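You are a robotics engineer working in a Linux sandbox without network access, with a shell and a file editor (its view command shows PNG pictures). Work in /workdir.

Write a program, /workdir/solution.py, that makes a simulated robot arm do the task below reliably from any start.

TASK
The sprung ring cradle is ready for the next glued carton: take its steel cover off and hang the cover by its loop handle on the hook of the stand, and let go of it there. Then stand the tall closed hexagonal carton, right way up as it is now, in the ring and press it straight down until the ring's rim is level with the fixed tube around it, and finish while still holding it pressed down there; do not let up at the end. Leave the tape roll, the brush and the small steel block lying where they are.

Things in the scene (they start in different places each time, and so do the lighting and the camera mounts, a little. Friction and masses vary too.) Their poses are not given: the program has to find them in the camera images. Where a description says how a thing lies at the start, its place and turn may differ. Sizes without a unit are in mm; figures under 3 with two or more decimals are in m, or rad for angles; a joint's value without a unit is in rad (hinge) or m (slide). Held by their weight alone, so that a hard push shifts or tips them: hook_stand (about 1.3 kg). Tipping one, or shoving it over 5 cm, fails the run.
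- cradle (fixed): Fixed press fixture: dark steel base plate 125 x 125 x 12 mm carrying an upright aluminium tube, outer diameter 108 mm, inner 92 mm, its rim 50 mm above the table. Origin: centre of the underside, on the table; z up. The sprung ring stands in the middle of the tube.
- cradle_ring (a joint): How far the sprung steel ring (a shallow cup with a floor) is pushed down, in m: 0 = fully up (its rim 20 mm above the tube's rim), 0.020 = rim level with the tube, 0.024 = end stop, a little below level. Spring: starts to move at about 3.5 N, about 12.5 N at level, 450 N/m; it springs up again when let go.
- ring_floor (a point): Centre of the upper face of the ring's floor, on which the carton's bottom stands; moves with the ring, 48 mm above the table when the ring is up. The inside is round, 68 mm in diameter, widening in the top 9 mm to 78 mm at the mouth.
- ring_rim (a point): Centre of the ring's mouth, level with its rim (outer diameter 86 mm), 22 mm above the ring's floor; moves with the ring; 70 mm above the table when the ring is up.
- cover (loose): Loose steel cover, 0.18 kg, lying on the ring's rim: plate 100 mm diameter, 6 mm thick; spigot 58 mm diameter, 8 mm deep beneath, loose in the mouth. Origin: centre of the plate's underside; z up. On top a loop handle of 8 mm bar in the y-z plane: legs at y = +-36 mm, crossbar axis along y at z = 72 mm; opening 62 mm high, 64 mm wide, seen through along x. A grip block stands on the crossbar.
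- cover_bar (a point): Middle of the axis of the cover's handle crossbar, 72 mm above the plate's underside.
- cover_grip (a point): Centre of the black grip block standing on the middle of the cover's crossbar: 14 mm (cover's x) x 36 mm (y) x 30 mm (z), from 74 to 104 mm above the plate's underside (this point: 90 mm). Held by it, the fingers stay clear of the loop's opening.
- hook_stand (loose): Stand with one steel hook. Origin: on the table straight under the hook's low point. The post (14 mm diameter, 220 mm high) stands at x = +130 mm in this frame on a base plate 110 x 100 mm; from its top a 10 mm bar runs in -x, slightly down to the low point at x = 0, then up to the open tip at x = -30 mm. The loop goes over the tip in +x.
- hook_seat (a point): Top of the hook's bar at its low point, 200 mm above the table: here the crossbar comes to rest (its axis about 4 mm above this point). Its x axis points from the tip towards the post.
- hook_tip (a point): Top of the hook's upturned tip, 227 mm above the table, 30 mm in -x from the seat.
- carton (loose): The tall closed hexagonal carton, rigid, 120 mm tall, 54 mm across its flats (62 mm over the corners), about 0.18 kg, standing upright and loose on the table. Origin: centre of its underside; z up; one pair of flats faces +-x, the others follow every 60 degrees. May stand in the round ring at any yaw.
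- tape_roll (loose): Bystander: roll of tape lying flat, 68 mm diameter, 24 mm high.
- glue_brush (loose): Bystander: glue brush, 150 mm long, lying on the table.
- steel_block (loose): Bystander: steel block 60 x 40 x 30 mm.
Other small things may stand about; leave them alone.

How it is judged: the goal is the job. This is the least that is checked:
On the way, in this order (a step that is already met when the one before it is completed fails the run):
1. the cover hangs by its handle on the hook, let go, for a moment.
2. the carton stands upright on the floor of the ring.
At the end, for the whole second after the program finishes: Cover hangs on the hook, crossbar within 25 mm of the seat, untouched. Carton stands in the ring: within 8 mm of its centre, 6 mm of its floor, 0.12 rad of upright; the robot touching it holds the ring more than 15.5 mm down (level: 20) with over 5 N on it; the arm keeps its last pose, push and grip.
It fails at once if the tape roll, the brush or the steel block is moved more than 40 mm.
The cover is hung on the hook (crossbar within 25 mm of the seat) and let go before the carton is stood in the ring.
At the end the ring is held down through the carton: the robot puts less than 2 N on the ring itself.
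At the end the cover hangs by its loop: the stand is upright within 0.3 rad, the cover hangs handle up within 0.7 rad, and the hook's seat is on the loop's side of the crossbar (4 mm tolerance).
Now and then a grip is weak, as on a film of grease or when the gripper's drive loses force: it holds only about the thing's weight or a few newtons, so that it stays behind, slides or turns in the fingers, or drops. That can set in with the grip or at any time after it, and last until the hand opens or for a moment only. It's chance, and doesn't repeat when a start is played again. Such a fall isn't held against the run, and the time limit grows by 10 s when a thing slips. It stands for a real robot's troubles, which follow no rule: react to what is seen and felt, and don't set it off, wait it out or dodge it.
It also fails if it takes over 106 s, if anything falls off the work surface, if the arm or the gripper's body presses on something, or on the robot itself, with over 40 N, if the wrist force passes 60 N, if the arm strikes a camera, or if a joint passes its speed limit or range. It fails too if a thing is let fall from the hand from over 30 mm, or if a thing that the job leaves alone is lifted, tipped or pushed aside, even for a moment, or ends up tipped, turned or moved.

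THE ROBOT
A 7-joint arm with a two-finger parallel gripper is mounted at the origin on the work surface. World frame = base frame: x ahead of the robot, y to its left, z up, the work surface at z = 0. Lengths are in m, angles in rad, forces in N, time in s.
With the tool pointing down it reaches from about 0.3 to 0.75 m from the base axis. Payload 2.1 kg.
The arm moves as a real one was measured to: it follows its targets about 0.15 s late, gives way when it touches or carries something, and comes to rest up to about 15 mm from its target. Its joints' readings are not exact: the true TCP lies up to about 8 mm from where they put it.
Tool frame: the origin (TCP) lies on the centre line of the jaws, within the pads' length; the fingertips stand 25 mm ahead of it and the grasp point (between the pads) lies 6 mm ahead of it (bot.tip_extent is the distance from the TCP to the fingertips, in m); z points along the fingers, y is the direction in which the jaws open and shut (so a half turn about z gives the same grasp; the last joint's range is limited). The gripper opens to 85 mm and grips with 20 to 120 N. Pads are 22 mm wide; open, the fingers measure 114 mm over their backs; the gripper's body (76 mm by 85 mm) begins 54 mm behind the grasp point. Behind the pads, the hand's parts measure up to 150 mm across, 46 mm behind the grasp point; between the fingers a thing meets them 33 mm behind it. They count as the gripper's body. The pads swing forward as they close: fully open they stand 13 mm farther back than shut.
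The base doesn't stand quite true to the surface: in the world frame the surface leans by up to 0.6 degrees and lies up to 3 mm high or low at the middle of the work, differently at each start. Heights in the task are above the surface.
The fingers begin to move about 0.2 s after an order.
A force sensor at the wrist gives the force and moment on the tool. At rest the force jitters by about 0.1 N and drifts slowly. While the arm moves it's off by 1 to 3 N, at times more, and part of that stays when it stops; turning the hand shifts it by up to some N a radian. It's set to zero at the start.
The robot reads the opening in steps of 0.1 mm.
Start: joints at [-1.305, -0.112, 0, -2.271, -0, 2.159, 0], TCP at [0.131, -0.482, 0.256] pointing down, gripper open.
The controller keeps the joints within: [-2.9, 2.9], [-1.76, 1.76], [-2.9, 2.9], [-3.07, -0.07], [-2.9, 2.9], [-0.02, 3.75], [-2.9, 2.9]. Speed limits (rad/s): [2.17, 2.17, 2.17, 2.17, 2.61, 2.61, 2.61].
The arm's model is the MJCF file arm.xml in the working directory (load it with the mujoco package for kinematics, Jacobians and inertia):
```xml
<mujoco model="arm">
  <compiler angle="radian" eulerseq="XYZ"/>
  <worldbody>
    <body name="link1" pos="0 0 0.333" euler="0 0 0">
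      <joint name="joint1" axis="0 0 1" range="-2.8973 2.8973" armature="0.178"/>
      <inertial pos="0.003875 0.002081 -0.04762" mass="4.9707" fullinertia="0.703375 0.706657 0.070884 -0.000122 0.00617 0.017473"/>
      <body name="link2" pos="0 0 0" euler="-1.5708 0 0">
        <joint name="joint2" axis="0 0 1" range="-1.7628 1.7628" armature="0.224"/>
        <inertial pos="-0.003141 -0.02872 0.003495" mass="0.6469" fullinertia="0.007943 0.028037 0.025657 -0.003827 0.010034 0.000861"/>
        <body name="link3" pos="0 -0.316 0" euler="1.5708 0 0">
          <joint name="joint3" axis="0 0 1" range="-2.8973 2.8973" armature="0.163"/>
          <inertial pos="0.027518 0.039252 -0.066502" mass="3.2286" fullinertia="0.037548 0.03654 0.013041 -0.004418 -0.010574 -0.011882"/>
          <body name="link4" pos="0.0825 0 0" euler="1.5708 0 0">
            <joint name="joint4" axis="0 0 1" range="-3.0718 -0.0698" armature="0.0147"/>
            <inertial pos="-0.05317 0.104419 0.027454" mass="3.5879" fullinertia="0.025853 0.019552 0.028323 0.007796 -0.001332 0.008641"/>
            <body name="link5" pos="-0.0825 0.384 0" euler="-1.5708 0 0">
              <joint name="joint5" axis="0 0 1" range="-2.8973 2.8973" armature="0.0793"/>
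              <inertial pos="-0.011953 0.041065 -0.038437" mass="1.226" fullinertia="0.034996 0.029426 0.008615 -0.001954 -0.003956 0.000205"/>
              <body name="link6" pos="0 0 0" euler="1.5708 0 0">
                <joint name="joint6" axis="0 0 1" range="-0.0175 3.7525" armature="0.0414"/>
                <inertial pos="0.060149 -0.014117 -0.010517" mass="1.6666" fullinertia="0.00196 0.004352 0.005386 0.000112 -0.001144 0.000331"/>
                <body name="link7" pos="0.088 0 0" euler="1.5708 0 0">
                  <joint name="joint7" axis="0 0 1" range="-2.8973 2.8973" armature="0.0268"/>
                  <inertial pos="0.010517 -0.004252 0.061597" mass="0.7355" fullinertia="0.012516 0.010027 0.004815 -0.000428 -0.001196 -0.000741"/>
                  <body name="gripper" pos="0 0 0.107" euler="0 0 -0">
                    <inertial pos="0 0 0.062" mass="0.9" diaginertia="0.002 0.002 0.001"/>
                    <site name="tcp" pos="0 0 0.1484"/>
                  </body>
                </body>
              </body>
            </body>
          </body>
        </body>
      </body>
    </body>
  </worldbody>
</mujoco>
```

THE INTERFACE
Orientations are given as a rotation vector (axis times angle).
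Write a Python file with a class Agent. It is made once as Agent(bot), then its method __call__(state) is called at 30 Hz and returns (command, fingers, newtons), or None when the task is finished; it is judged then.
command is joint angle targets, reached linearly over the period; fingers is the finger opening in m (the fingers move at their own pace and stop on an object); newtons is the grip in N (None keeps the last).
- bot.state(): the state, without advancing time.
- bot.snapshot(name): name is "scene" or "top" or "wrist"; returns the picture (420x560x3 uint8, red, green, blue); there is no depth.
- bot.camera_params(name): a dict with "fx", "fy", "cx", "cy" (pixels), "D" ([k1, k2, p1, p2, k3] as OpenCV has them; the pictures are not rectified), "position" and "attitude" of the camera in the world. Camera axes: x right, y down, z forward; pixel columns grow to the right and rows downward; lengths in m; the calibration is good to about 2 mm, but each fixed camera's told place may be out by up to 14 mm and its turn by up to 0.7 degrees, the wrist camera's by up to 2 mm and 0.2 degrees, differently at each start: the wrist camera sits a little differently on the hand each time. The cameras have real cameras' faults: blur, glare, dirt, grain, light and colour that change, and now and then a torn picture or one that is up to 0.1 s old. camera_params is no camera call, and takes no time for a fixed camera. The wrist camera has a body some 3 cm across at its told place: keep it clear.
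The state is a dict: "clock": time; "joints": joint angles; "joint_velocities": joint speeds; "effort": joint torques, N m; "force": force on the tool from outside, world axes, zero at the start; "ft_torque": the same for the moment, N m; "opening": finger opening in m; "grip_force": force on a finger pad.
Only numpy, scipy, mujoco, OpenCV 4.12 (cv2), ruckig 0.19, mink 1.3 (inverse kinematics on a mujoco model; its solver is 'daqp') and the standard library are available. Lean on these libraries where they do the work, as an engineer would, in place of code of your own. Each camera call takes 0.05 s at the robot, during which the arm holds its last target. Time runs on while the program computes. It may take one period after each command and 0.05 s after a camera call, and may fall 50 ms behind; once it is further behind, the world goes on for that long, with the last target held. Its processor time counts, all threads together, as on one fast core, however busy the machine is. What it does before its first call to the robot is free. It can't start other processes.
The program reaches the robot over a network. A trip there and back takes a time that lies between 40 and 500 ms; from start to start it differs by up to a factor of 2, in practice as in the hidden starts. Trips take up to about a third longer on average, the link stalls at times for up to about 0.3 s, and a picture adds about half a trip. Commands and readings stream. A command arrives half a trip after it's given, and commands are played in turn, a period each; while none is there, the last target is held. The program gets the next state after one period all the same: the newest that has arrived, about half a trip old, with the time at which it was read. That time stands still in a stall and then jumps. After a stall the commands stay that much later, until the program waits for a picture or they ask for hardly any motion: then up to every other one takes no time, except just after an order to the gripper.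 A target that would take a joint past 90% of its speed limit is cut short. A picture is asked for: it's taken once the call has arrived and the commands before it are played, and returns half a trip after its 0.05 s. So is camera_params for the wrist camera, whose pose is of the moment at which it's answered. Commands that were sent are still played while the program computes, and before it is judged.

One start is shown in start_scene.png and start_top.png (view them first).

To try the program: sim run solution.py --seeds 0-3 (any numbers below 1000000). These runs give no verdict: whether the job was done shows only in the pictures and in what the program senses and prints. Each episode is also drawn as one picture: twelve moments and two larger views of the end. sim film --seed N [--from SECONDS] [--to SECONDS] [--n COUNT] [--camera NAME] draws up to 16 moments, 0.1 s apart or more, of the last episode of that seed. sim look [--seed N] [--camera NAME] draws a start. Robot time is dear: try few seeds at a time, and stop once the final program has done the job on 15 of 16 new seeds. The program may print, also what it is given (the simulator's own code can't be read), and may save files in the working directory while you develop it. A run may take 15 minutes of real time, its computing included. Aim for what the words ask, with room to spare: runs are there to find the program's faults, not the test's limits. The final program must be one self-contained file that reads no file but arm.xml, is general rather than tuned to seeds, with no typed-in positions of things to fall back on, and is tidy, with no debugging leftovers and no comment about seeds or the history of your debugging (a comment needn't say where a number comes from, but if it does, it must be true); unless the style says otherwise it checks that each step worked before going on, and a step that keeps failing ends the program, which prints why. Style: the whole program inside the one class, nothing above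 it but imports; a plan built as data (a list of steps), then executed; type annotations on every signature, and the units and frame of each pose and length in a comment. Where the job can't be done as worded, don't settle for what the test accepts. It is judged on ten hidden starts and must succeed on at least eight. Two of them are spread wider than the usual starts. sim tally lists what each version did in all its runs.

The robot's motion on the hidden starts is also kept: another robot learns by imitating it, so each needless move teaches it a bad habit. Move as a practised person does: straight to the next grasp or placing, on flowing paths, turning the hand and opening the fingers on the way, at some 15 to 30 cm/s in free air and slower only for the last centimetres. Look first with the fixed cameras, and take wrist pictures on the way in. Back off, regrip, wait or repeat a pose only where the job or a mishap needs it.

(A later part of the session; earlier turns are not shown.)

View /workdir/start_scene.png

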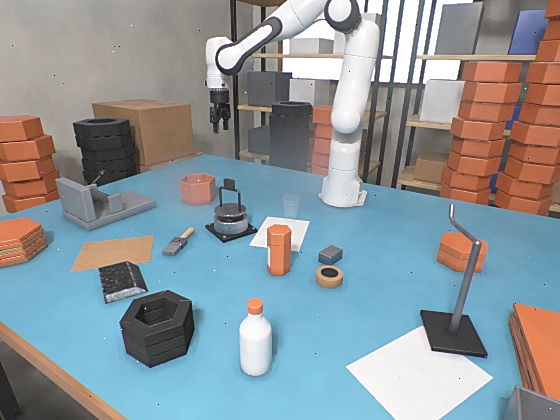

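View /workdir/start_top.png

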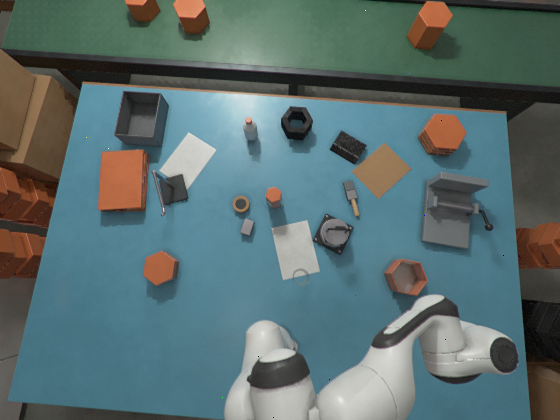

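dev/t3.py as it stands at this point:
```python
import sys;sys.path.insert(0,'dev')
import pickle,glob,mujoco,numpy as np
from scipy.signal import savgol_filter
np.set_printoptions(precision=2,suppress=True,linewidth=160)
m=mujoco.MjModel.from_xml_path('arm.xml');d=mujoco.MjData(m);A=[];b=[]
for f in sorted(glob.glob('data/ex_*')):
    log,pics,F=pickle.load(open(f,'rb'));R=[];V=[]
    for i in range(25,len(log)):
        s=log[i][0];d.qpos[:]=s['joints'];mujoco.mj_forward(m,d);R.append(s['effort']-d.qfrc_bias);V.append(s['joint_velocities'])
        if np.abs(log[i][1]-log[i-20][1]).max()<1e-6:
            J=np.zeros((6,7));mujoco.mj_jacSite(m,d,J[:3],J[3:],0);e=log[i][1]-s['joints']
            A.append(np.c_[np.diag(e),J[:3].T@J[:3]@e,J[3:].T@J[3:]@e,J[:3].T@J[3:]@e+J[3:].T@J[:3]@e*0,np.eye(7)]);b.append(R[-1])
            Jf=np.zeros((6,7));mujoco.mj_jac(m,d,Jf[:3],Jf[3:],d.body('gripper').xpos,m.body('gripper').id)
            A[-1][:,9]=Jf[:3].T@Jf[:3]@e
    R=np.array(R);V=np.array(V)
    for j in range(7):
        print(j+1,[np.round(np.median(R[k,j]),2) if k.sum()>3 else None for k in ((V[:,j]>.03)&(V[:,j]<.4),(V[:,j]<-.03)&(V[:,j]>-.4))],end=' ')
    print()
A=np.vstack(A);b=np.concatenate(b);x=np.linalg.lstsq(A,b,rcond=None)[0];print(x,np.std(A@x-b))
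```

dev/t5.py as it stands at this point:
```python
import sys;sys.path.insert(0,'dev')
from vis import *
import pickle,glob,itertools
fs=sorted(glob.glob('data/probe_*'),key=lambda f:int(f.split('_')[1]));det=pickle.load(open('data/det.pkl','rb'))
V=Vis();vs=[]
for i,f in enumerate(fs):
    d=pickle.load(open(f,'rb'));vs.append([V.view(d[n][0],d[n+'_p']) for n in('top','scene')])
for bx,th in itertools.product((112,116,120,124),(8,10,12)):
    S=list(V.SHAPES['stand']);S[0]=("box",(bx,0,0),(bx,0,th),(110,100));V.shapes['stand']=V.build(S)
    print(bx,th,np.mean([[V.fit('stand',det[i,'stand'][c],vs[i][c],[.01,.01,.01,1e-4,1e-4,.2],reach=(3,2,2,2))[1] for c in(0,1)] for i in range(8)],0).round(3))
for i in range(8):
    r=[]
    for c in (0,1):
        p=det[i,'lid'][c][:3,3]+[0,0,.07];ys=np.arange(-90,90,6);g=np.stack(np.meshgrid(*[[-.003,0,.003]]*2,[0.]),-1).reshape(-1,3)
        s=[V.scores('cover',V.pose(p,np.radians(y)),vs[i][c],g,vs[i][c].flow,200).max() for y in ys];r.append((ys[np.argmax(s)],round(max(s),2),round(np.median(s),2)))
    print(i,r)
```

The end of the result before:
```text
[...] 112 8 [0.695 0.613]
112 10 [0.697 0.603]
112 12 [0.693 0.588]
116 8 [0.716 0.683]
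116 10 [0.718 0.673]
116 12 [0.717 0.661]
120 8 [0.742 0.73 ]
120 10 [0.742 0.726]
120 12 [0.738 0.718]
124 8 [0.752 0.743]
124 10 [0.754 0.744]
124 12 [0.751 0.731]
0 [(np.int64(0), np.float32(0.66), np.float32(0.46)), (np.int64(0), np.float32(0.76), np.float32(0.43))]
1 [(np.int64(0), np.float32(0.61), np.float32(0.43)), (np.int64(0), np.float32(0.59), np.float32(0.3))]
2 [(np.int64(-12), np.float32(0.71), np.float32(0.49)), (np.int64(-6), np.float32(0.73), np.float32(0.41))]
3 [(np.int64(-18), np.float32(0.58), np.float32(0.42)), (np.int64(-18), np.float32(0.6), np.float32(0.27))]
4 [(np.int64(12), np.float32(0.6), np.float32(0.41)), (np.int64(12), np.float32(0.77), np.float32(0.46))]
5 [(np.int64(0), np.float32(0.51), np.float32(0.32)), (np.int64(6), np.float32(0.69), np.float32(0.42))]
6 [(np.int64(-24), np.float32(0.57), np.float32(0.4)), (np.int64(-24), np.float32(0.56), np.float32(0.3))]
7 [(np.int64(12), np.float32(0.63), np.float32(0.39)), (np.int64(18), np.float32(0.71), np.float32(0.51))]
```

```bash
cd /workdir; sed -i 's/A\[-1\]\[:,9\]=Jf\[:3\].T@Jf\[:3\]@e/A[-1][:,9]=Jf[:3].T@Jf[:3]@e;A[-1][:,7]=0/' dev/t3.py; python dev/t3.py | tail -1; sed -i 's/(112,116,120,124),(8,10,12)/(123,125,127,130),(8,10)/' dev/t5.py; python dev/t5.py | head -8
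cat > solution.py <<'E'
from collections import deque
from types import SimpleNamespace
from typing import Any, Callable, Generator, Iterator, Optional, Sequence

import cv2
import mink
import mujoco
import numpy as np
import ruckig
from scipy import ndimage
from scipy.spatial.transform import Rotation


class Agent:
    """Hangs the cradle's cover on the hook, then presses the carton down in the sprung ring.

    Lengths are in m, angles in rad, forces in N and times in s, unless a comment says mm or px.
    A pose is a 4x4 matrix in the world frame, unless a comment names another frame.
    Methods that move the robot are generators, which yield one joint command per period.
    """

    class Mishap(Exception):
        """A step did not work; the text says why."""

    Motion = Iterator[np.ndarray]
    Placed = Sequence[tuple[str, np.ndarray]]  # (name of a shape, its pose)

    PERIOD = 1 / 30
    ATTEMPTS = 4

    # Solids in each thing's own frame, mm: (kind, one end's centre, other end's centre, cross-section).
    SHAPES = {
        "cradle": [("box", (0, 0, 0), (0, 0, 12), (125, 125)), ("rod", (0, 0, 12), (0, 0, 50), 108),
                   ("rod", (0, 0, 50), (0, 0, 70), 86), ("rod", (0, 0, 70), (0, 0, 70.2), 78)],
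        "covered cradle": [("box", (0, 0, 0), (0, 0, 12), (125, 125)), ("rod", (0, 0, 12), (0, 0, 50), 108),
                           ("rod", (0, 0, 70), (0, 0, 76), 100)],
        "cover": [("rod", (0, 0, 0), (0, 0, 6), 100), ("rod", (0, 36, 6), (0, 36, 70), 8),
                  ("rod", (0, -36, 6), (0, -36, 70), 8), ("rod", (0, -34, 72), (0, 34, 72), 8),
                  ("box", (0, 0, 74), (0, 0, 104), (14, 36))],
        "stand": [("box", (125, 0, 0), (125, 0, 10), (110, 100)), ("rod", (130, 0, 10), (130, 0, 220), 14),
                  ("rod", (130, 0, 215), (0, 0, 195), 10), ("rod", (0, 0, 195), (-30, 0, 222), 10)],
        "carton": [("hex", (0, 0, 0), (0, 0, 120), 54)],
        # Generous envelopes of what hides things from the wrist camera; tool frame, a finger from its pad.
        "palm": [("box", (0, 0, -100), (0, 0, -46), (66, 90))],
        "finger": [("box", (0, 5, -20), (0, 5, 25), (25, 14)), ("box", (0, 9, -70), (0, 9, -12), (42, 28)),
                   ("box", (0, 28, -90), (0, 28, -20), (30, 36))],
    }

    # Heights above the table, m.
    RING_RIM = 0.070
    RING_FLOOR = 0.048
    HOOK_SEAT = 0.200
    STAND_TOP = 0.240  # with the cover on it
    CLUTTER_TOP = 0.110
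    # Along the cover's z from its plate's underside, m.
    COVER_BAR = 0.072
    COVER_HOLD = 0.1025  # TCP, with the fingertips just above the crossbar
    # Height of the cover's origin above the table, m, that centres the hook in the loop.
    COVER_THREAD = 0.1715
    CARTON_HOLD = 0.106  # TCP along the carton's z from its underside, m
    WIDTH = {"cover": 0.036, "carton": 0.054}  # between the pads, m
    # The ring's spring: force at which it starts to move (N), rate (N/m), travel to level (m).
    PRELOAD, RATE, TRAVEL = 3.5, 450.0, 0.020

    # TCP speeds, m/s.
    FAST, NEAR, SLOW = 0.28, 0.12, 0.05
    # The arm's servo, fitted to its torque readings: a spring at each joint (N m/rad), a spring at the
    # flange (N/m, N m/rad), and the torques taken by joint friction and by unmodelled weight (N m).
    JOINT_SPRING = np.array([37.0, 32.0, 52.0, 22.0, 38.0, 26.0, 12.0])
    FLANGE_SPRING = np.array([720.0, 720.0, 720.0, 12.0, 12.0, 12.0])
    FRICTION = np.array([0.45, 1.2, 0.9, 0.6, 0.6, 0.75, 0.33])
    SAG = np.array([0.0, -0.7, 0.0, 0.9, 0.0, 0.15, 0.0])

    # How far a fit may move a pose (one sigma): along world x, y, z in m, then about them in rad.
    ON_TABLE = (0.01, 0.01, 0.01, 0.003, 0.003, 0.2)
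    ON_RING = (0.005, 0.005, 0.0005, 0.003, 0.003, 0.2)
    IN_HAND = (0.005, 0.005, 0.005, 0.05, 0.05, 0.05)

    def __init__(self, bot: Any) -> None:
        cv2.setNumThreads(1)
        self.bot = bot
        self.shapes = {name: self.build_shape(parts) for name, parts in self.SHAPES.items()}
        model = mujoco.MjModel.from_xml_path("arm.xml")
        self.planned = mink.Configuration(model)
        self.measured = mink.Configuration(model)
        self.reach_task = mink.FrameTask("tcp", "site", position_cost=1.0, orientation_cost=0.3)
        self.elbow_task = mink.PostureTask(model, cost=[0, 0, 0.01, 0, 0, 0, 0])
        self.elbow_task.set_target(np.zeros(7))
        self.limits = [mink.ConfigurationLimit(model, min_distance_from_limits=0.06)]

        self.state: dict = {}
        self.hand = np.eye(4)  # measured pose of the TCP
        self.goal = np.eye(4)  # pose the TCP is being sent to
        self.sent: deque = deque(maxlen=45)  # (goal, trim) of the last periods, newest first
        self.lag = 15.0  # periods from a command to its showing in the state
        self.drag = np.zeros(7)  # way each joint last turned, -1 to 1
        self.trim = np.zeros(6)  # correction of the goal, world frame, m and rad
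        self.load = 0.0  # upward force expected on the tool
        self.forces: deque = deque(maxlen=6)
        self.fingers, self.newtons = 0.085, 60.0
        self.held: Optional[str] = None
        self.in_hand = np.eye(4)  # pose of the held thing in the tool frame
        self.wrist: dict = {}  # the wrist camera's calibration
        self.mount = np.eye(4)  # pose of the wrist camera in the tool frame
        self.poses: dict[str, np.ndarray] = {}

        # Each step: what it does, how, and the step to go back to if it fails.
        self.plan = [
            ("find the things", self.survey, "find the things"),
            ("take the cover", self.take_cover, "take the cover"),
            ("hang the cover", self.hang_cover, "take the cover"),
            ("take the carton", self.take_carton, "take the carton"),
            ("stand the carton in the ring", self.insert_carton, "take the carton"),
            ("press the carton down", self.press_carton, "take the carton"),
        ]
        self.commands = self.execute()

    def __call__(self, state: dict) -> Optional[tuple[np.ndarray, float, float]]:
        self.read(state)
        command = next(self.commands, None)
        return None if command is None else (command, self.fingers, self.newtons)

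    def execute(self) -> Motion:
        """Runs the plan, going back after a mishap, until it is done or a step keeps failing."""
        self.goal = self.hand.copy()
        self.planned.update(self.state["joints"])
        names = [name for name, _, _ in self.plan]
        failures = dict.fromkeys(names, 0)
        index = 0
        while index < len(self.plan):
            name, action, fallback = self.plan[index]
            try:
                yield from action()
                index += 1
            except self.Mishap as why:
                failures[name] += 1
                print(f"{self.state['clock']:.1f} s: could not {name}: {why}")
                if failures[name] == self.ATTEMPTS:
                    print(f"Giving up: '{name}' failed {self.ATTEMPTS} times.")
                    return
                index = names.index(fallback)
        print("Done: the cover hangs on the hook and the carton holds the ring down.")

    # ---------------------------------------------------------------- steps

    def survey(self) -> Motion:
        """Places the cradle, cover, stand and carton with the two fixed cameras."""
        views = [self.look("top"), self.look("scene")]
        self.wrist = self.bot.camera_params("wrist")
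        self.mount = np.linalg.inv(self.hand) @ self.camera_pose(self.wrist)
        cradle = self.search_table("covered cradle", views, np.arange(8) * np.pi / 16)
        stand = self.search_table("stand", views, np.arange(40) * np.pi / 20, centre=0.125)
        carton = self.search_table("carton", views, np.arange(4) * np.pi / 12)
        bearing = np.arctan2(cradle[1, 3], cradle[0, 3])
        cover = self.pose(cradle[:3, 3] + [0, 0, self.RING_RIM], (bearing + self.yaw(stand)) / 2)
        self.poses = {"cradle": cradle, "stand": stand, "carton": carton, "cover": cover}
        yield self.command()

    def take_cover(self) -> Motion:
        """Looks at the cover from just above it and grips its block across the 36 mm width."""
        self.fingers = 0.066
        yield from self.travel(self.grasp(self.poses["cover"], self.COVER_HOLD + 0.055), hang=0.025, drop=0.03)
        view = yield from self.look_from_wrist()
        rough = self.poses["cradle"]
        cradle = self.locate("covered cradle", rough, view, 0.036, 0.1, self.ON_TABLE)
        self.poses["cradle"] = cradle
        self.poses["carton"][:2, 3] += (cradle - rough)[:2, 3]
        self.poses["stand"][:2, 3] += (cradle - rough)[:2, 3]
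        on_ring = self.pose(cradle[:3, 3] + [0, 0, self.RING_RIM], self.yaw(self.goal))
        self.poses["cover"] = self.locate("cover", on_ring, view, 0.006, np.pi / 2, self.ON_RING, rise=0.0)
        yield from self.grip("cover", self.grasp(self.poses["cover"], self.COVER_HOLD))

    def hang_cover(self) -> Motion:
        """Carries the loop over the hook's tip, lowers it on to the seat and lets go."""
        stand = self.poses["stand"]
        # The held cover hides the hook from straight ahead, so the stand is measured from its side.
        side = np.sign((np.linalg.inv(stand) @ self.goal)[1, 3])
        beside = stand @ self.pose([-0.06, 0.18 * side, self.COVER_THREAD])
        yield from self.travel(self.holding_at(beside), hang=self.COVER_HOLD + 0.008, lift=0.06)
        view = yield from self.look_from_wrist()
        self.measure_in_hand(view)
        stand = self.poses["stand"] = self.locate("stand", stand, view, 0.036, 0.12, self.ON_TABLE)

        def carried_to(x: float, z: float) -> np.ndarray:
            """TCP pose that puts the cover's origin at (x, 0, z) in the stand's frame."""
            return self.holding_at(stand @ self.pose([x, 0, z]))

        seated = self.HOOK_SEAT + 0.004 - self.COVER_BAR
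        yield from self.move((carried_to(-0.10, self.COVER_THREAD), self.FAST),
                             (carried_to(0.004, self.COVER_THREAD), self.NEAR),
                             (carried_to(0.004, seated + 0.003), self.SLOW))
        free = self.force()[2]
        yield from self.move((carried_to(0.004, seated - 0.008), 0.007), until=lambda: self.force()[2] > free + 1.2)
        print("hook", self.force()[2] - free, (np.linalg.inv(stand) @ self.hand @ self.in_hand)[:3, 3], seated)
        yield from self.release(0.060)
        view = yield from self.look_from_wrist()
        self.poses["cover"] = self.locate("cover", stand @ self.pose([0, 0, seated]), view, 0.012, 0.1, self.IN_HAND)
        print("hung", (np.linalg.inv(stand) @ self.poses["cover"])[:3, 2:].T)

    def take_carton(self) -> Motion:
        """Looks at the carton from just above it and grips it across a pair of flats."""
        above = self.grasp(self.poses["carton"], self.CARTON_HOLD + 0.07, np.pi / 3)
        self.fingers = 0.085
        yield from self.travel(above, hang=0.025, lift=0.05, drop=0.04)
        view = yield from self.look_from_wrist()
        self.poses["carton"] = self.locate("carton", self.poses["carton"], view, 0.036, np.pi / 6, self.ON_TABLE)
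        yield from self.grip("carton", self.grasp(self.poses["carton"], self.CARTON_HOLD, np.pi / 3))

    def insert_carton(self) -> Motion:
        """Carries the carton over the ring, measures both in one picture and lowers it to the floor."""
        yaw = self.yaw(self.goal @ self.in_hand)

        def carried_to(z: float) -> np.ndarray:
            """TCP pose that puts the carton's underside at height z on the cradle's axis."""
            return self.holding_at(self.pose(self.poses["cradle"][:3, 3] + [0, 0, z], yaw))

        yield from self.travel(carried_to(self.RING_RIM + 0.025), hang=self.CARTON_HOLD, lift=0.11, drop=0.03)
        view = yield from self.look_from_wrist()
        self.measure_in_hand(view)
        self.poses["cradle"] = self.locate("cradle", self.poses["cradle"], view, 0.006, 0.0, self.ON_TABLE)
        self.free = self.force()[2]
        yield from self.move((carried_to(self.RING_RIM + 0.008), self.SLOW), (carried_to(self.RING_FLOOR), self.SLOW))

    def press_carton(self) -> Motion:
        """Presses until the spring's force and the distance gone down both say that the ring is level."""
        floor = self.goal[2, 3]
        level = floor - self.TRAVEL
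        for _ in range(120):
            push = self.force()[2] - self.free
            felt = self.hand[2, 3] - self.TRAVEL + (push - self.PRELOAD) / self.RATE
            self.goal = self.raised(self.goal, -np.clip(self.goal[2, 3] - level, 0, 0.025 * self.PERIOD))
            self.load = min(self.PRELOAD + self.RATE * (floor - self.goal[2, 3]), 2000 * (floor - self.goal[2, 3]))
            if _ % 10 == 0: print("press %.1f N, down %.1f, felt level %.1f" % (push, 1e3 * (floor - self.hand[2, 3]), 1e3 * (floor - felt)))
            yield self.command()
        view = yield from self.look_from_wrist()
        self.measure_in_hand(view)

    # ---------------------------------------------------------------- handling

    def grasp(self, thing: np.ndarray, height: float, symmetry: float = np.pi) -> np.ndarray:
        """TCP pose pointing down at `height` along the thing's z, turned as little as its symmetry allows."""
        bearing = np.arctan2(thing[1, 3], thing[0, 3])
        wanted = bearing if symmetry == np.pi else self.yaw(self.goal)
        turn = np.round((wanted - self.yaw(thing)) / symmetry) * symmetry
        return thing @ self.pose([0, 0, height], turn) @ np.diag([1.0, -1.0, -1.0, 1.0])

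    def holding_at(self, thing: np.ndarray) -> np.ndarray:
        """TCP pose that brings the held thing to the pose given."""
        return thing @ np.linalg.inv(self.in_hand)

    def grip(self, name: str, at: np.ndarray) -> Motion:
        """Goes down to the TCP pose `at`, closes the fingers and checks what they hold."""
        halfway = self.raised(at, 0.6 * (self.goal[2, 3] - at[2, 3]))
        yield from self.move((halfway, self.NEAR), (at, 0.08))
        self.fingers = 0.0
        openings: deque = deque(maxlen=5)
        for _ in range(90):
            yield self.command()
            openings.append(self.state["opening"])
            if self.state["grip_force"] > 0.5 * self.newtons and np.ptp(openings) < 0.0005:
                break
        if abs(self.state["opening"] - self.WIDTH[name]) > 0.004:
            raise self.Mishap(f"the fingers closed to {1000 * self.state['opening']:.0f} mm")
        print("grip", name, self.offset(self.hand, at) * 1e3, self.state["opening"], self.lag)
        self.held = name
        self.in_hand = np.linalg.inv(at) @ self.pose(self.poses[name][:3, 3], self.yaw(at))
        self.load = -1.8

    def release(self, opening: float) -> Motion:
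        """Opens the fingers to `opening` without moving the hand."""
        self.held, self.fingers, self.load = None, opening, 0.0
        yield from self.hold(0.3)

    def measure_in_hand(self, view: SimpleNamespace) -> None:
        """Updates the pose of the held thing in the tool frame from a wrist picture."""
        seen = self.locate(self.held, self.hand @ self.in_hand, view, 0.004, 0.0, self.IN_HAND)
        print("in hand", self.offset(self.hand @ self.in_hand, seen) * 1e3)
        self.in_hand = np.linalg.inv(self.hand) @ seen

    # ---------------------------------------------------------------- motion

    def travel(self, target: np.ndarray, hang: float, lift: float = 0.0, drop: float = 0.0) -> Motion:
        """Goes to the TCP pose `target` in an arch, over the stand if that is in the way.

        `hang` is how far the hand or its load reaches below the TCP; the arch rises at least `lift`
        from its start and comes down at least `drop` at its end.
        """
        start = self.goal
        line = np.linspace(start[:3, 3], target[:3, 3], 40)
        local = (line - self.poses["stand"][:3, 3]) @ self.poses["stand"][:3, :3]
        gaps = np.hypot(local[:, 0] - np.clip(local[:, 0], -0.02, 0.13), local[:, 1])
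        top = self.STAND_TOP + 0.025 if gaps.min() < 0.14 else self.CLUTTER_TOP
        up = self.raised(start, max(lift, top + hang - start[2, 3]))
        over = self.raised(target, max(drop, top + hang - target[2, 3]))
        yield from self.move((up, self.FAST), (over, self.FAST), (target, self.FAST))

    def move(self, *legs: tuple[np.ndarray, float], until: Optional[Callable[[], bool]] = None) -> Motion:
        """Goes through (TCP pose, speed) legs, each starting while the one before it slows down.

        If `until` comes true on the way, the hand stays where it was measured then.
        """
        start = previous = self.goal
        timed, end, overlap = [], 0.0, 0.0
        for target, speed in legs:
            shift = self.offset(previous, target)
            length = max(np.linalg.norm(shift[:3]), np.linalg.norm(shift[3:]) * speed / 1.1)
            if length < 1e-4:
                continue
            order = ruckig.InputParameter(1)
            order.target_position, order.max_velocity = [1.0], [speed / length]
            order.max_acceleration, order.max_jerk = [0.9 / length], [6.0 / length]
            profile = ruckig.Trajectory(1)
            ruckig.Ruckig(1).calculate(order, profile)
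            ramp = min(profile.duration - length / speed, profile.duration / 2)
            begin = end - min(ramp, overlap)
            timed.append((begin, profile, shift))
            previous, end, overlap = target, begin + profile.duration, ramp
        for now in np.arange(self.PERIOD, end + self.PERIOD, self.PERIOD):
            if until is not None and until():
                self.goal = self.hand.copy()
                return
            self.goal = start
            for begin, profile, shift in timed:
                share = profile.at_time(float(np.clip(now - begin, 0.0, profile.duration)))[0][0]
                self.goal = self.shifted(self.goal, share * shift)
            yield self.command()

    def hold(self, seconds: float) -> Motion:
        for _ in range(round(seconds / self.PERIOD)):
            yield self.command()

    def command(self) -> np.ndarray:
        """Joint targets that bring the TCP to the goal in spite of friction, load and sag."""
        if self.held and self.state["opening"] < self.WIDTH[self.held] - 0.008:
            name, self.held, self.load = self.held, None, 0.0
            raise self.Mishap(f"the {name} slipped out of the fingers")
        before = self.planned.q
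        self.reach_task.set_target(mink.SE3.from_matrix(self.goal))
        for _ in range(2):
            step = mink.solve_ik(self.planned, [self.reach_task, self.elbow_task], 1.0, "daqp", 1e-6,
                                 limits=self.limits)
            self.planned.integrate_inplace(step, 1.0)
        self.drag = np.clip(self.drag + (self.planned.q - before) / 0.004, -1.0, 1.0)
        self.update_trim()
        model, data = self.planned.model, self.planned.data
        flange, tcp = np.zeros((6, 7)), np.zeros((6, 7))
        mujoco.mj_jacBody(model, data, flange[:3], flange[3:], model.body("gripper").id)
        mujoco.mj_jacSite(model, data, tcp[:3], tcp[3:], model.site("tcp").id)
        stiffness = np.diag(self.JOINT_SPRING) + flange.T @ (self.FLANGE_SPRING[:, None] * flange)
        torque = self.FRICTION * self.drag + self.SAG - tcp[2] * self.load
        trim = tcp.T @ np.linalg.solve(tcp @ tcp.T + 1e-4 * np.eye(6), self.trim)
        return self.planned.q + np.linalg.solve(stiffness, torque) + trim

    def update_trim(self) -> None:
        """Learns the loop's lag from fast motion and the remaining pose error from slow motion."""
        self.sent.appendleft((self.goal, self.trim))
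        if len(self.sent) < self.sent.maxlen:
            return
        places = np.array([goal[:3, 3] for goal, _ in self.sent])
        misses = np.linalg.norm(places - self.hand[:3, 3], axis=1)
        due = int(np.clip(round(self.lag), 5, 38))
        speed = np.linalg.norm(places[due - 4] - places[due + 4]) / (8 * self.PERIOD)
        if speed > 0.12:
            self.lag += 0.1 * (misses.argmin() - self.lag)
        elif speed < 0.09:
            nearest = due - 4 + misses[due - 4:due + 5].argmin()
            wanted = self.sent[due][1] + self.offset(self.hand, self.sent[nearest][0])
            bound = np.repeat([0.012, 0.04], 3)
            self.trim = np.clip(self.trim + 0.08 * (wanted - self.trim), -bound, bound)

    def read(self, state: dict) -> None:
        self.state = state
        self.forces.append(state["force"])
        self.measured.update(state["joints"])
        self.hand = self.measured.get_transform_frame_to_world("tcp", "site").as_matrix()

    def force(self) -> np.ndarray:
        """Smoothed force on the tool, world frame."""
        return np.median(self.forces, axis=0)

    # ---------------------------------------------------------------- poses

    @staticmethod
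    def pose(position: Sequence[float], yaw: float = 0.0) -> np.ndarray:
        cos, sin = np.cos(yaw), np.sin(yaw)
        return np.array([[cos, -sin, 0, position[0]], [sin, cos, 0, position[1]], [0, 0, 1, position[2]], [0, 0, 0, 1]])

    @staticmethod
    def yaw(pose: np.ndarray) -> float:
        return float(np.arctan2(pose[1, 0], pose[0, 0]))

    @staticmethod
    def offset(start: np.ndarray, end: np.ndarray) -> np.ndarray:
        """Translation and rotation vector, world frame, from one pose to another."""
        return np.r_[end[:3, 3] - start[:3, 3], Rotation.from_matrix(end[:3, :3] @ start[:3, :3].T).as_rotvec()]

    @staticmethod
    def shifted(pose: np.ndarray, offset: np.ndarray) -> np.ndarray:
        moved = pose.copy()
        moved[:3, 3] += offset[:3]
        moved[:3, :3] = Rotation.from_rotvec(offset[3:]).as_matrix() @ pose[:3, :3]
        return moved

    def raised(self, pose: np.ndarray, height: float) -> np.ndarray:
        return self.pose([0, 0, height]) @ pose

    def camera_pose(self, params: dict) -> np.ndarray:
        return self.shifted(np.eye(4), np.r_[params["position"], params["attitude"]])

    # ---------------------------------------------------------------- vision

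    def look(self, camera: str) -> SimpleNamespace:
        params = self.bot.camera_params(camera)
        return self.make_view(self.bot.snapshot(camera), params, self.camera_pose(params), [])

    def look_from_wrist(self) -> Generator[np.ndarray, None, SimpleNamespace]:
        """Lets the arm come to rest and takes a wrist picture."""
        yield from self.hold(0.2)
        picture = self.bot.snapshot("wrist")
        self.read(self.bot.state())
        self.sent.extendleft([self.sent[0]] * round(self.lag))
        pad = self.pose([0, self.state["opening"] / 2, 0])
        hand = [("palm", self.hand), ("finger", self.hand @ pad), ("finger", self.hand @ self.pose([0, 0, 0], np.pi) @ pad)]
        return self.make_view(picture, self.wrist, self.hand @ self.mount, hand)

    @staticmethod
    def make_view(picture: np.ndarray, params: dict, camera: np.ndarray, blinds: Placed) -> SimpleNamespace:
        """A rectified picture's gradients, its camera, and the shapes that hide part of it."""
        matrix = np.array([[params["fx"], 0, params["cx"]], [0, params["fy"], params["cy"]], [0, 0, 1]])
        image = cv2.GaussianBlur(cv2.undistort(picture.astype(np.float32), matrix, np.array(params["D"])), (0, 0), 0.8)
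        light = cv2.GaussianBlur(image, (0, 0), 3.0).mean(axis=2, keepdims=True) + 40
        gx = cv2.Sobel(image, cv2.CV_32F, 1, 0, scale=1 / 8) / light
        gy = cv2.Sobel(image, cv2.CV_32F, 0, 1, scale=1 / 8) / light
        xx, yy, xy = (gx * gx).sum(axis=2), (gy * gy).sum(axis=2), (gx * gy).sum(axis=2)
        grain = 4 * float(np.median(xx + yy)) + 0.03 ** 2
        # Cosine and sine of twice the edge's direction, fading to zero where there is no clear edge.
        edges = np.dstack([xx - yy, 2 * xy]) / (xx + yy + grain)[..., None]
        return SimpleNamespace(eye=camera[:3, 3], lens=matrix @ camera[:3, :3].T, image=image, gx=gx, gy=gy,
                               edges=edges, soft_edges=cv2.GaussianBlur(edges, (0, 0), 1.0), grain=grain,
                               blinds=list(blinds))

    @staticmethod
    def project(view: SimpleNamespace, points: np.ndarray) -> np.ndarray:
        """Pixels of points given in the world frame."""
        rays = (points - view.eye) @ view.lens.T
        return rays[..., :2] / np.maximum(rays[..., 2:], 1e-3)

    @staticmethod
    def build_shape(parts: list) -> SimpleNamespace:
        """A MuJoCo model for ray casting and points along all edges, in the shape's frame.

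        A point with a radius lies on a rod's axis and is moved out to the rod's outline for each view.
        """
        spec = mujoco.MjSpec()
        lines = []  # (one end, other end, radius)
        for index, (kind, low, high, size) in enumerate(parts):
            low, high, size = np.array(low) / 1000, np.array(high) / 1000, np.array(size) / 1000
            if kind == "box":
                corners = np.array([[1, 1, 0], [-1, 1, 0], [-1, -1, 0], [1, -1, 0]]) * np.r_[size / 2, 0]
            else:
                sides, radius = (6, size / np.sqrt(3)) if kind == "hex" else (48, size / 2)
                angles = (np.arange(sides) + 0.5) * 2 * np.pi / sides
                corners = radius * np.c_[np.cos(angles), np.sin(angles), np.zeros(sides)]
            if kind == "rod":
                spec.worldbody.add_geom(type=mujoco.mjtGeom.mjGEOM_CYLINDER, fromto=np.r_[low, high], size=[size / 2, 0, 0])
                lines += [(low, high, size / 2), (low, high, -size / 2)]
            else:
                spec.add_mesh(name=str(index), uservert=np.r_[low + corners, high + corners].ravel())
                spec.worldbody.add_geom(type=mujoco.mjtGeom.mjGEOM_MESH, meshname=str(index))
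                lines += [(low + corner, high + corner, 0.0) for corner in corners]
            if kind != "rod" or size > 0.02:
                lines += [(end + a, end + b, 0.0) for end in (low, high) for a, b in zip(corners, np.roll(corners, 1, 0))]
        samples = []
        for a, b, radius in lines:
            count = round(np.linalg.norm(b - a) / 0.005)
            samples += [np.r_[a + (k + 0.5) / count * (b - a), (b - a) / count, radius] for k in range(count)]
        samples = np.array(samples)
        model = spec.compile()
        data = mujoco.MjData(model)
        mujoco.mj_forward(model, data)
        return SimpleNamespace(model=model, data=data, points=samples[:, :3], steps=samples[:, 3:6], radii=samples[:, 6:])

    def outline(self, name: str, pose: np.ndarray, view: SimpleNamespace) -> tuple[np.ndarray, np.ndarray, np.ndarray]:
        """A shape's visible edge points (world frame), their normals in the picture and their spacing (px)."""
        shape = self.shapes[name]
        points, steps = shape.points @ pose[:3, :3].T + pose[:3, 3], shape.steps @ pose[:3, :3].T
        sideways = np.cross(steps, points - view.eye)
        points = points + 1.01 * shape.radii * sideways / np.linalg.norm(sideways, axis=1, keepdims=True)
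        ranges = np.linalg.norm(points - view.eye, axis=1)
        rays = (points - view.eye) / ranges[:, None]
        pixels = self.project(view, points)
        visible = np.all((pixels > 2) & (pixels < np.array(view.image.shape[1::-1]) - 3), axis=1)
        hits, geoms = np.zeros(len(rays)), np.zeros(len(rays), np.int32)
        for other, at in [(name, pose)] + view.blinds:
            blind = self.shapes[other]
            mujoco.mj_multiRay(blind.model, blind.data, (view.eye - at[:3, 3]) @ at[:3, :3], (rays @ at[:3, :3]).ravel(),
                               None, 1, -1, geoms, hits, None, len(rays), 10.0)
            visible &= (hits < 0) | (hits > ranges - 0.002)
        along = self.project(view, points[visible] + steps[visible]) - pixels[visible]
        spacing = np.linalg.norm(along, axis=1) + 1e-9
        return points[visible], np.c_[-along[:, 1], along[:, 0]] / spacing[:, None], spacing

    def match(self, name: str, pose: np.ndarray, view: SimpleNamespace, shifts: np.ndarray, count: int = 80,
              soft: bool = True) -> np.ndarray:
        """How well (up to 1) the shape's edges lie on the picture's, for each world-frame shift of the pose."""
        points, normals, spacing = self.outline(name, pose, view)
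        if len(points) < 20:
            return np.zeros(len(shifts))
        picked = np.searchsorted(np.cumsum(spacing), (np.arange(count) + 0.5) / count * spacing.sum())
        nx, ny = normals[picked].T.astype(np.float32)
        rays = ((points[picked] - view.eye) @ view.lens.T).astype(np.float32)
        moves = (shifts @ view.lens.T).astype(np.float32)
        u, v, depth = (moves[:, axis, None] + rays[:, axis] for axis in range(3))
        found = cv2.remap(view.soft_edges if soft else view.edges, u / depth, v / depth, cv2.INTER_LINEAR)
        return found.reshape(len(shifts), -1) @ np.c_[nx * nx - ny * ny, 2 * nx * ny].ravel() / count

    def refine(self, name: str, pose: np.ndarray, view: SimpleNamespace, sigma: Sequence[float]) -> tuple[np.ndarray, float]:
        """Moves a nearly right pose until its edges lie on the picture's; also returns the match."""
        prior, moved = np.array(sigma) ** -2.0, np.zeros(6)
        for reach in (3, 3, 2, 2, 2):  # px
            points, normals, spacing = self.outline(name, pose, view)
            if len(points) < 20:
                return pose, 0.0
            pixels = self.project(view, points)
            across = np.arange(-reach - 1, reach + 1.1, 0.5)
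            probes = (pixels[:, None] + across[:, None] * normals[:, None]).astype(np.float32)
            slope = np.linalg.norm(sum(cv2.remap(gradient, probes, None, cv2.INTER_CUBIC) * normals[:, axis, None, None]
                                       for axis, gradient in enumerate((view.gx, view.gy))), axis=2)
            left, mid, right = slope[:, :-2], slope[:, 1:-1], slope[:, 2:]
            merit = ((mid >= left) & (mid > right)) * mid ** 2 / (mid ** 2 + 2 * view.grain)
            merit *= np.exp(-0.5 * (across[1:-1] / reach) ** 2)
            best = np.arange(len(points)), merit.argmax(axis=1)
            bend = np.maximum((2 * mid - left - right)[best], 1e-6)
            misses = across[best[1] + 1] + np.clip(0.25 * (right - left)[best] / bend, -0.25, 0.25)
            depth = (points - view.eye) @ view.lens[2]
            pull = (normals @ view.lens[:2] - (normals * pixels).sum(axis=1)[:, None] * view.lens[2]) / depth[:, None]
            jacobian = np.c_[pull, np.cross(points - pose[:3, 3], pull)]
            step = np.zeros(6)
            for _ in range(4):
                weights = merit[best] * np.minimum(spacing, 3) / 12 / (1 + ((misses - jacobian @ step) / (0.35 * reach)) ** 2)
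                step = np.linalg.solve(jacobian.T @ (weights[:, None] * jacobian) + np.diag(prior),
                                       jacobian.T @ (weights * misses) - prior * moved)
            pose, moved = self.shifted(pose, step), moved + step
        return pose, float(self.match(name, pose, view, np.zeros((1, 3)), 200, soft=False)[0])

    def locate(self, name: str, guess: np.ndarray, view: SimpleNamespace, radius: float, turn: float,
               sigma: Sequence[float], rise: float = 0.008) -> np.ndarray:
        """Pose of a thing within `radius` sideways, `rise` in height and `turn` in yaw of the guess."""
        if self.held not in (None, name):
            view = SimpleNamespace(**{**vars(view), "blinds": view.blinds + [(self.held, self.hand @ self.in_hand)]})
        span, heights = np.arange(-radius, radius + 1e-6, 0.002), np.arange(-rise, rise + 1e-6, 0.004)
        shifts = np.stack(np.meshgrid(span, span, heights), axis=-1).reshape(-1, 3)
        tries = []
        for angle in np.linspace(-turn, turn, 2 * round(turn / 0.08) + 1):
            turned = guess @ self.pose([0, 0, 0], angle)
            scores = self.match(name, turned, view, shifts)
            tries.append((scores.max(), self.pose(shifts[scores.argmax()]) @ turned))
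        tries.sort(key=lambda found: -found[0])
        pose, score = max((self.refine(name, pose, view, sigma) for _, pose in tries[:2]), key=lambda found: found[1])
        self.last_score = score
        if score < 0.35:
            raise self.Mishap(f"the {name} is not seen where it should be")
        return pose

    def search_table(self, name: str, views: list[SimpleNamespace], yaws: np.ndarray, centre: float = 0.0) -> np.ndarray:
        """Pose of the best match anywhere in reach; `centre` is the x in the shape's frame to turn it about."""
        xs, ys = np.arange(0.2, 0.85, 0.007), np.arange(-0.65, 0.65, 0.007)
        grid = np.stack(np.meshgrid(xs, ys, [0.0], indexing="ij"), axis=-1)[:, :, 0]
        scores = np.zeros((len(views), len(yaws), len(xs), len(ys)), np.float32)
        for rows in np.array_split(np.arange(len(xs)), 2):
            for columns in np.array_split(np.arange(len(ys)), 5):
                tile = np.ix_(rows, columns)
                places = grid[tile].reshape(-1, 3)
                middle = places.mean(axis=0)
                for k, yaw in enumerate(yaws):
                    pose = self.pose(middle, yaw) @ self.pose([-centre, 0, 0])
                    for c, view in enumerate(views):
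                        scores[c, k][tile] = self.match(name, pose, view, places - middle, 70).reshape(len(rows), -1)
        # The two cameras' told poses are off by some centimetres, so their peaks need not coincide.
        total = scores[0] + ndimage.maximum_filter(scores[1], (3, 15, 15), mode="wrap")
        span = np.arange(-0.054, 0.055, 0.003)
        shifts = np.stack(np.meshgrid(span, span, [0.0]), axis=-1).reshape(-1, 3)
        found = []
        for _ in range(4):
            k, i, j = np.unravel_index(total.argmax(), total.shape)
            total[:, max(i - 5, 0):i + 6, max(j - 5, 0):j + 6] = -1
            pose = self.pose(grid[i, j], yaws[k]) @ self.pose([-centre, 0, 0])
            first, first_score = self.refine(name, pose, views[0], (0.01, 0.01, 0.002, 1e-4, 1e-4, 0.2))
            pose = self.pose(shifts[self.match(name, first, views[1], shifts).argmax()]) @ first
            second, second_score = self.refine(name, pose, views[1], self.ON_TABLE)
            mean = self.shifted(first, self.offset(first, second) / 2)
            found.append((first_score + second_score, self.pose([*mean[:2, 3], 0.0], self.yaw(mean))))
        score, pose = max(found, key=lambda candidate: candidate[0])
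        self.last_score = [round(f[0], 2) for f in found]
        if score < 0.9:
            raise self.Mishap(f"the fixed cameras do not show the {name}")
        return pose
E
cat > dev/wrap.py <<'E'


import pickle, os, time
np.set_printoptions(precision=3,suppress=True,linewidth=160)
_Base=Agent
class Agent(_Base):
    def __init__(self,bot):
        self.L=[];self.P=[];self.F=[]
        super().__init__(bot)
    def __call__(self,s):
        try:
            r=super().__call__(s)
        except Exception:
            self.dump();raise
        if r is None: self.dump()
        else:
            self.L.append(dict(s=s,cmd=r[0],f=r[1],goal=self.goal.copy(),hand=self.hand.copy(),trim=self.trim.copy(),lag=self.lag,held=self.held))
            if s['clock']>100 and len(self.L)%60==0: self.dump()
        return r
    def dump(self):
        c=self.P[0][2][:2,3];name='data/run_%s_%04d_%04d.pkl'%(TAG,c[0]*1e4,abs(c[1])*1e4)
        pickle.dump((self.L,self.P,self.F),open(name,'wb'));print(name)
    def make_view(self,picture,params,camera,blinds):
        self.P.append((picture,params,camera,blinds,self.state['clock'],self.hand.copy(),self.held,self.in_hand.copy()))
        return _Base.make_view(picture,params,camera,blinds)
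    def refine(self,name,pose,view,sigma):
        r=super().refine(name,pose,view,sigma);self.R=getattr(self,'R',[])+[r];return r
    def locate(self,name,guess,view,*a,**k):
        self.R=[]
        try: return super().locate(name,guess,view,*a,**k)
        finally:
            p,sc=max(self.R,key=lambda r:r[1]);self.F.append((len(self.P)-1,name,p,sc,guess,a,k))
            print('  %.1f'%self.state['clock'],name,'%.2f'%sc,np.round(self.offset(guess,p)*1e3,1),'z %.1f'%(p[2,3]*1e3))
E
cat > dev/go.sh <<'E'
#!/bin/bash
# usage: go.sh tag seeds [extra]
cd /workdir; (cat solution.py; echo "TAG='$1'"; cat dev/wrap.py; [ -n "$3" ] && cat $3) > dev/logged.py; sim run dev/logged.py --seeds $2
E
chmod +x dev/go.sh; dev/go.sh a 0-1
```

```text
[ 37.39  34.46  52.81  22.22  40.17  27.59  13.87   0.    10.73 712.3   -0.03   0.09  -0.01   0.06  -0.01   0.02   0.03] 0.06927867255853966
123 8 [0.751 0.738]
123 10 [0.751 0.742]
125 8 [0.75  0.731]
125 10 [0.752 0.745]
127 8 [0.746 0.707]
127 10 [0.745 0.715]
130 8 [0.732 0.677]
130 10 [0.733 0.678]
seed 0: ran (34.72 s, 2.06 s of it while the program computed)
  peaks (forces smoothed over 0.04 s; joint_speed as a share of its limit): {'wrist_N': 7.6, 'joint_speed': 0.36}
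  printed:
      5.1 covered cradle 0.64 [ 8.8 -4.8  2.8 -0.2  0.  18.1] z 2.8
      5.1 cover 0.53 [ -0.9   1.3   0.   -0.2   0.1 425.1] z 72.8
    grip cover [-1.481  0.661  0.415 -0.554  3.241 -9.253] 0.034917 14.414339692404186
      10.5 cover 0.73 [-0.6 -1.1  1.4 -6.6 28.4  5.1] z 174.1
    in hand [-0.63  -1.113  1.405 -6.551 28.381  5.082]
      10.5 stand 0.72 [-1.4  1.5  7.4 -0.2 -0.   2. ] z 7.4
    hook 1.309302766076046 [ 0.005 -0.     0.133] 0.132
      15.2 cover 0.56 [  7.4   4.   -0.2  19.9  -6.4 -93.5] z 139.2
    hung [[-0.002 -0.021  1.   ]
     [ 0.006  0.006  0.132]]
      18.6 carton 0.81 [ 1.   5.   4.8 -0.3 -0.3 38.3] z 4.8
    20.6 s: could not take the carton: the fingers closed to 60 mm
      22.7 carton 0.79 [ 0.7 -1.7  0.1 -0.1 -0.5 -5.2] z 5.0
    24.7 s: could not take the carton: the fingers closed to 60 mm
      26.8 carton 0.80 [ 1.1 -0.7  0.9 -0.2 -0.4 -0.8] z 5.8
    28.9 s: could not take the carton: the fingers closed to 60 mm
      30.9 carton 0.81 [ 0.1 -1.8 -0.9 -0.  -0.5 -0.4] z 5.0
    33.0 s: could not take the carton: the fingers closed to 60 mm
    Giving up: 'take the carton' failed 4 times.
    data/run_a_2655_0124.pkl
seed 1: ran (33.06 s, 1.88 s of it while the program computed)
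  peaks (forces smoothed over 0.04 s; joint_speed as a share of its limit): {'wrist_N': 9.27, 'joint_speed': 0.36}
  printed:
      6.5 covered cradle 0.65 [ 10.5 -14.2   1.5  -0.3  -0.2   5.7] z 1.5
      6.5 cover 0.55 [  -0.6    0.7   -0.    -0.1   -0.4 -404.2] z 71.4
    grip cover [-1.73  -0.04   0.826 -1.286  2.638 13.578] 0.034917 12.872444632331941
      11.3 cover 0.61 [-1.5 -3.4  1.1  2.4  2.9 -7.1] z 175.4
    in hand [-1.543 -3.364  1.104  2.414  2.874 -7.084]
      11.3 stand 0.60 [  3.9 -18.4  -6.4  -0.   -0.3  17.5] z -6.4
    hook 4.004100801324258 [0.004 0.    0.143] 0.132
      15.2 cover 0.51 [ -0.7   7.5  10.3  25.4  33.8 -95.2] z 135.9
    hung [[ 0.019 -0.038  0.999]
     [ 0.002  0.007  0.142]]
      18.1 carton 0.83 [-10.7  -5.5   1.6  -0.5  -0.4 -13.7] z 1.6
    20.1 s: could not take the carton: the fingers closed to 60 mm
      22.0 carton 0.84 [ 2.8 -4.2  0.3 -0.2 -0.5  3.5] z 1.9
    23.9 s: could not take the carton: the fingers closed to 60 mm
      25.8 carton 0.83 [ 1.1 -3.7  0.3 -0.3 -0.5 -4.8] z 2.2
    27.8 s: could not take the carton: the fingers closed to 60 mm
      29.7 carton 0.84 [  0.6  -3.6  -0.   -0.3  -0.5 -10.8] z 2.2
    31.5 s: could not take the carton: the fingers closed to 60 mm
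    Giving up: 'take the carton' failed 4 times.
    data/run_a_2485_0088.pkl
seed 0 drawn, picture: /workdir/pics/film_12_0.png
seed 1 drawn, picture: /workdir/pics/film_12_1.png
2 run
```

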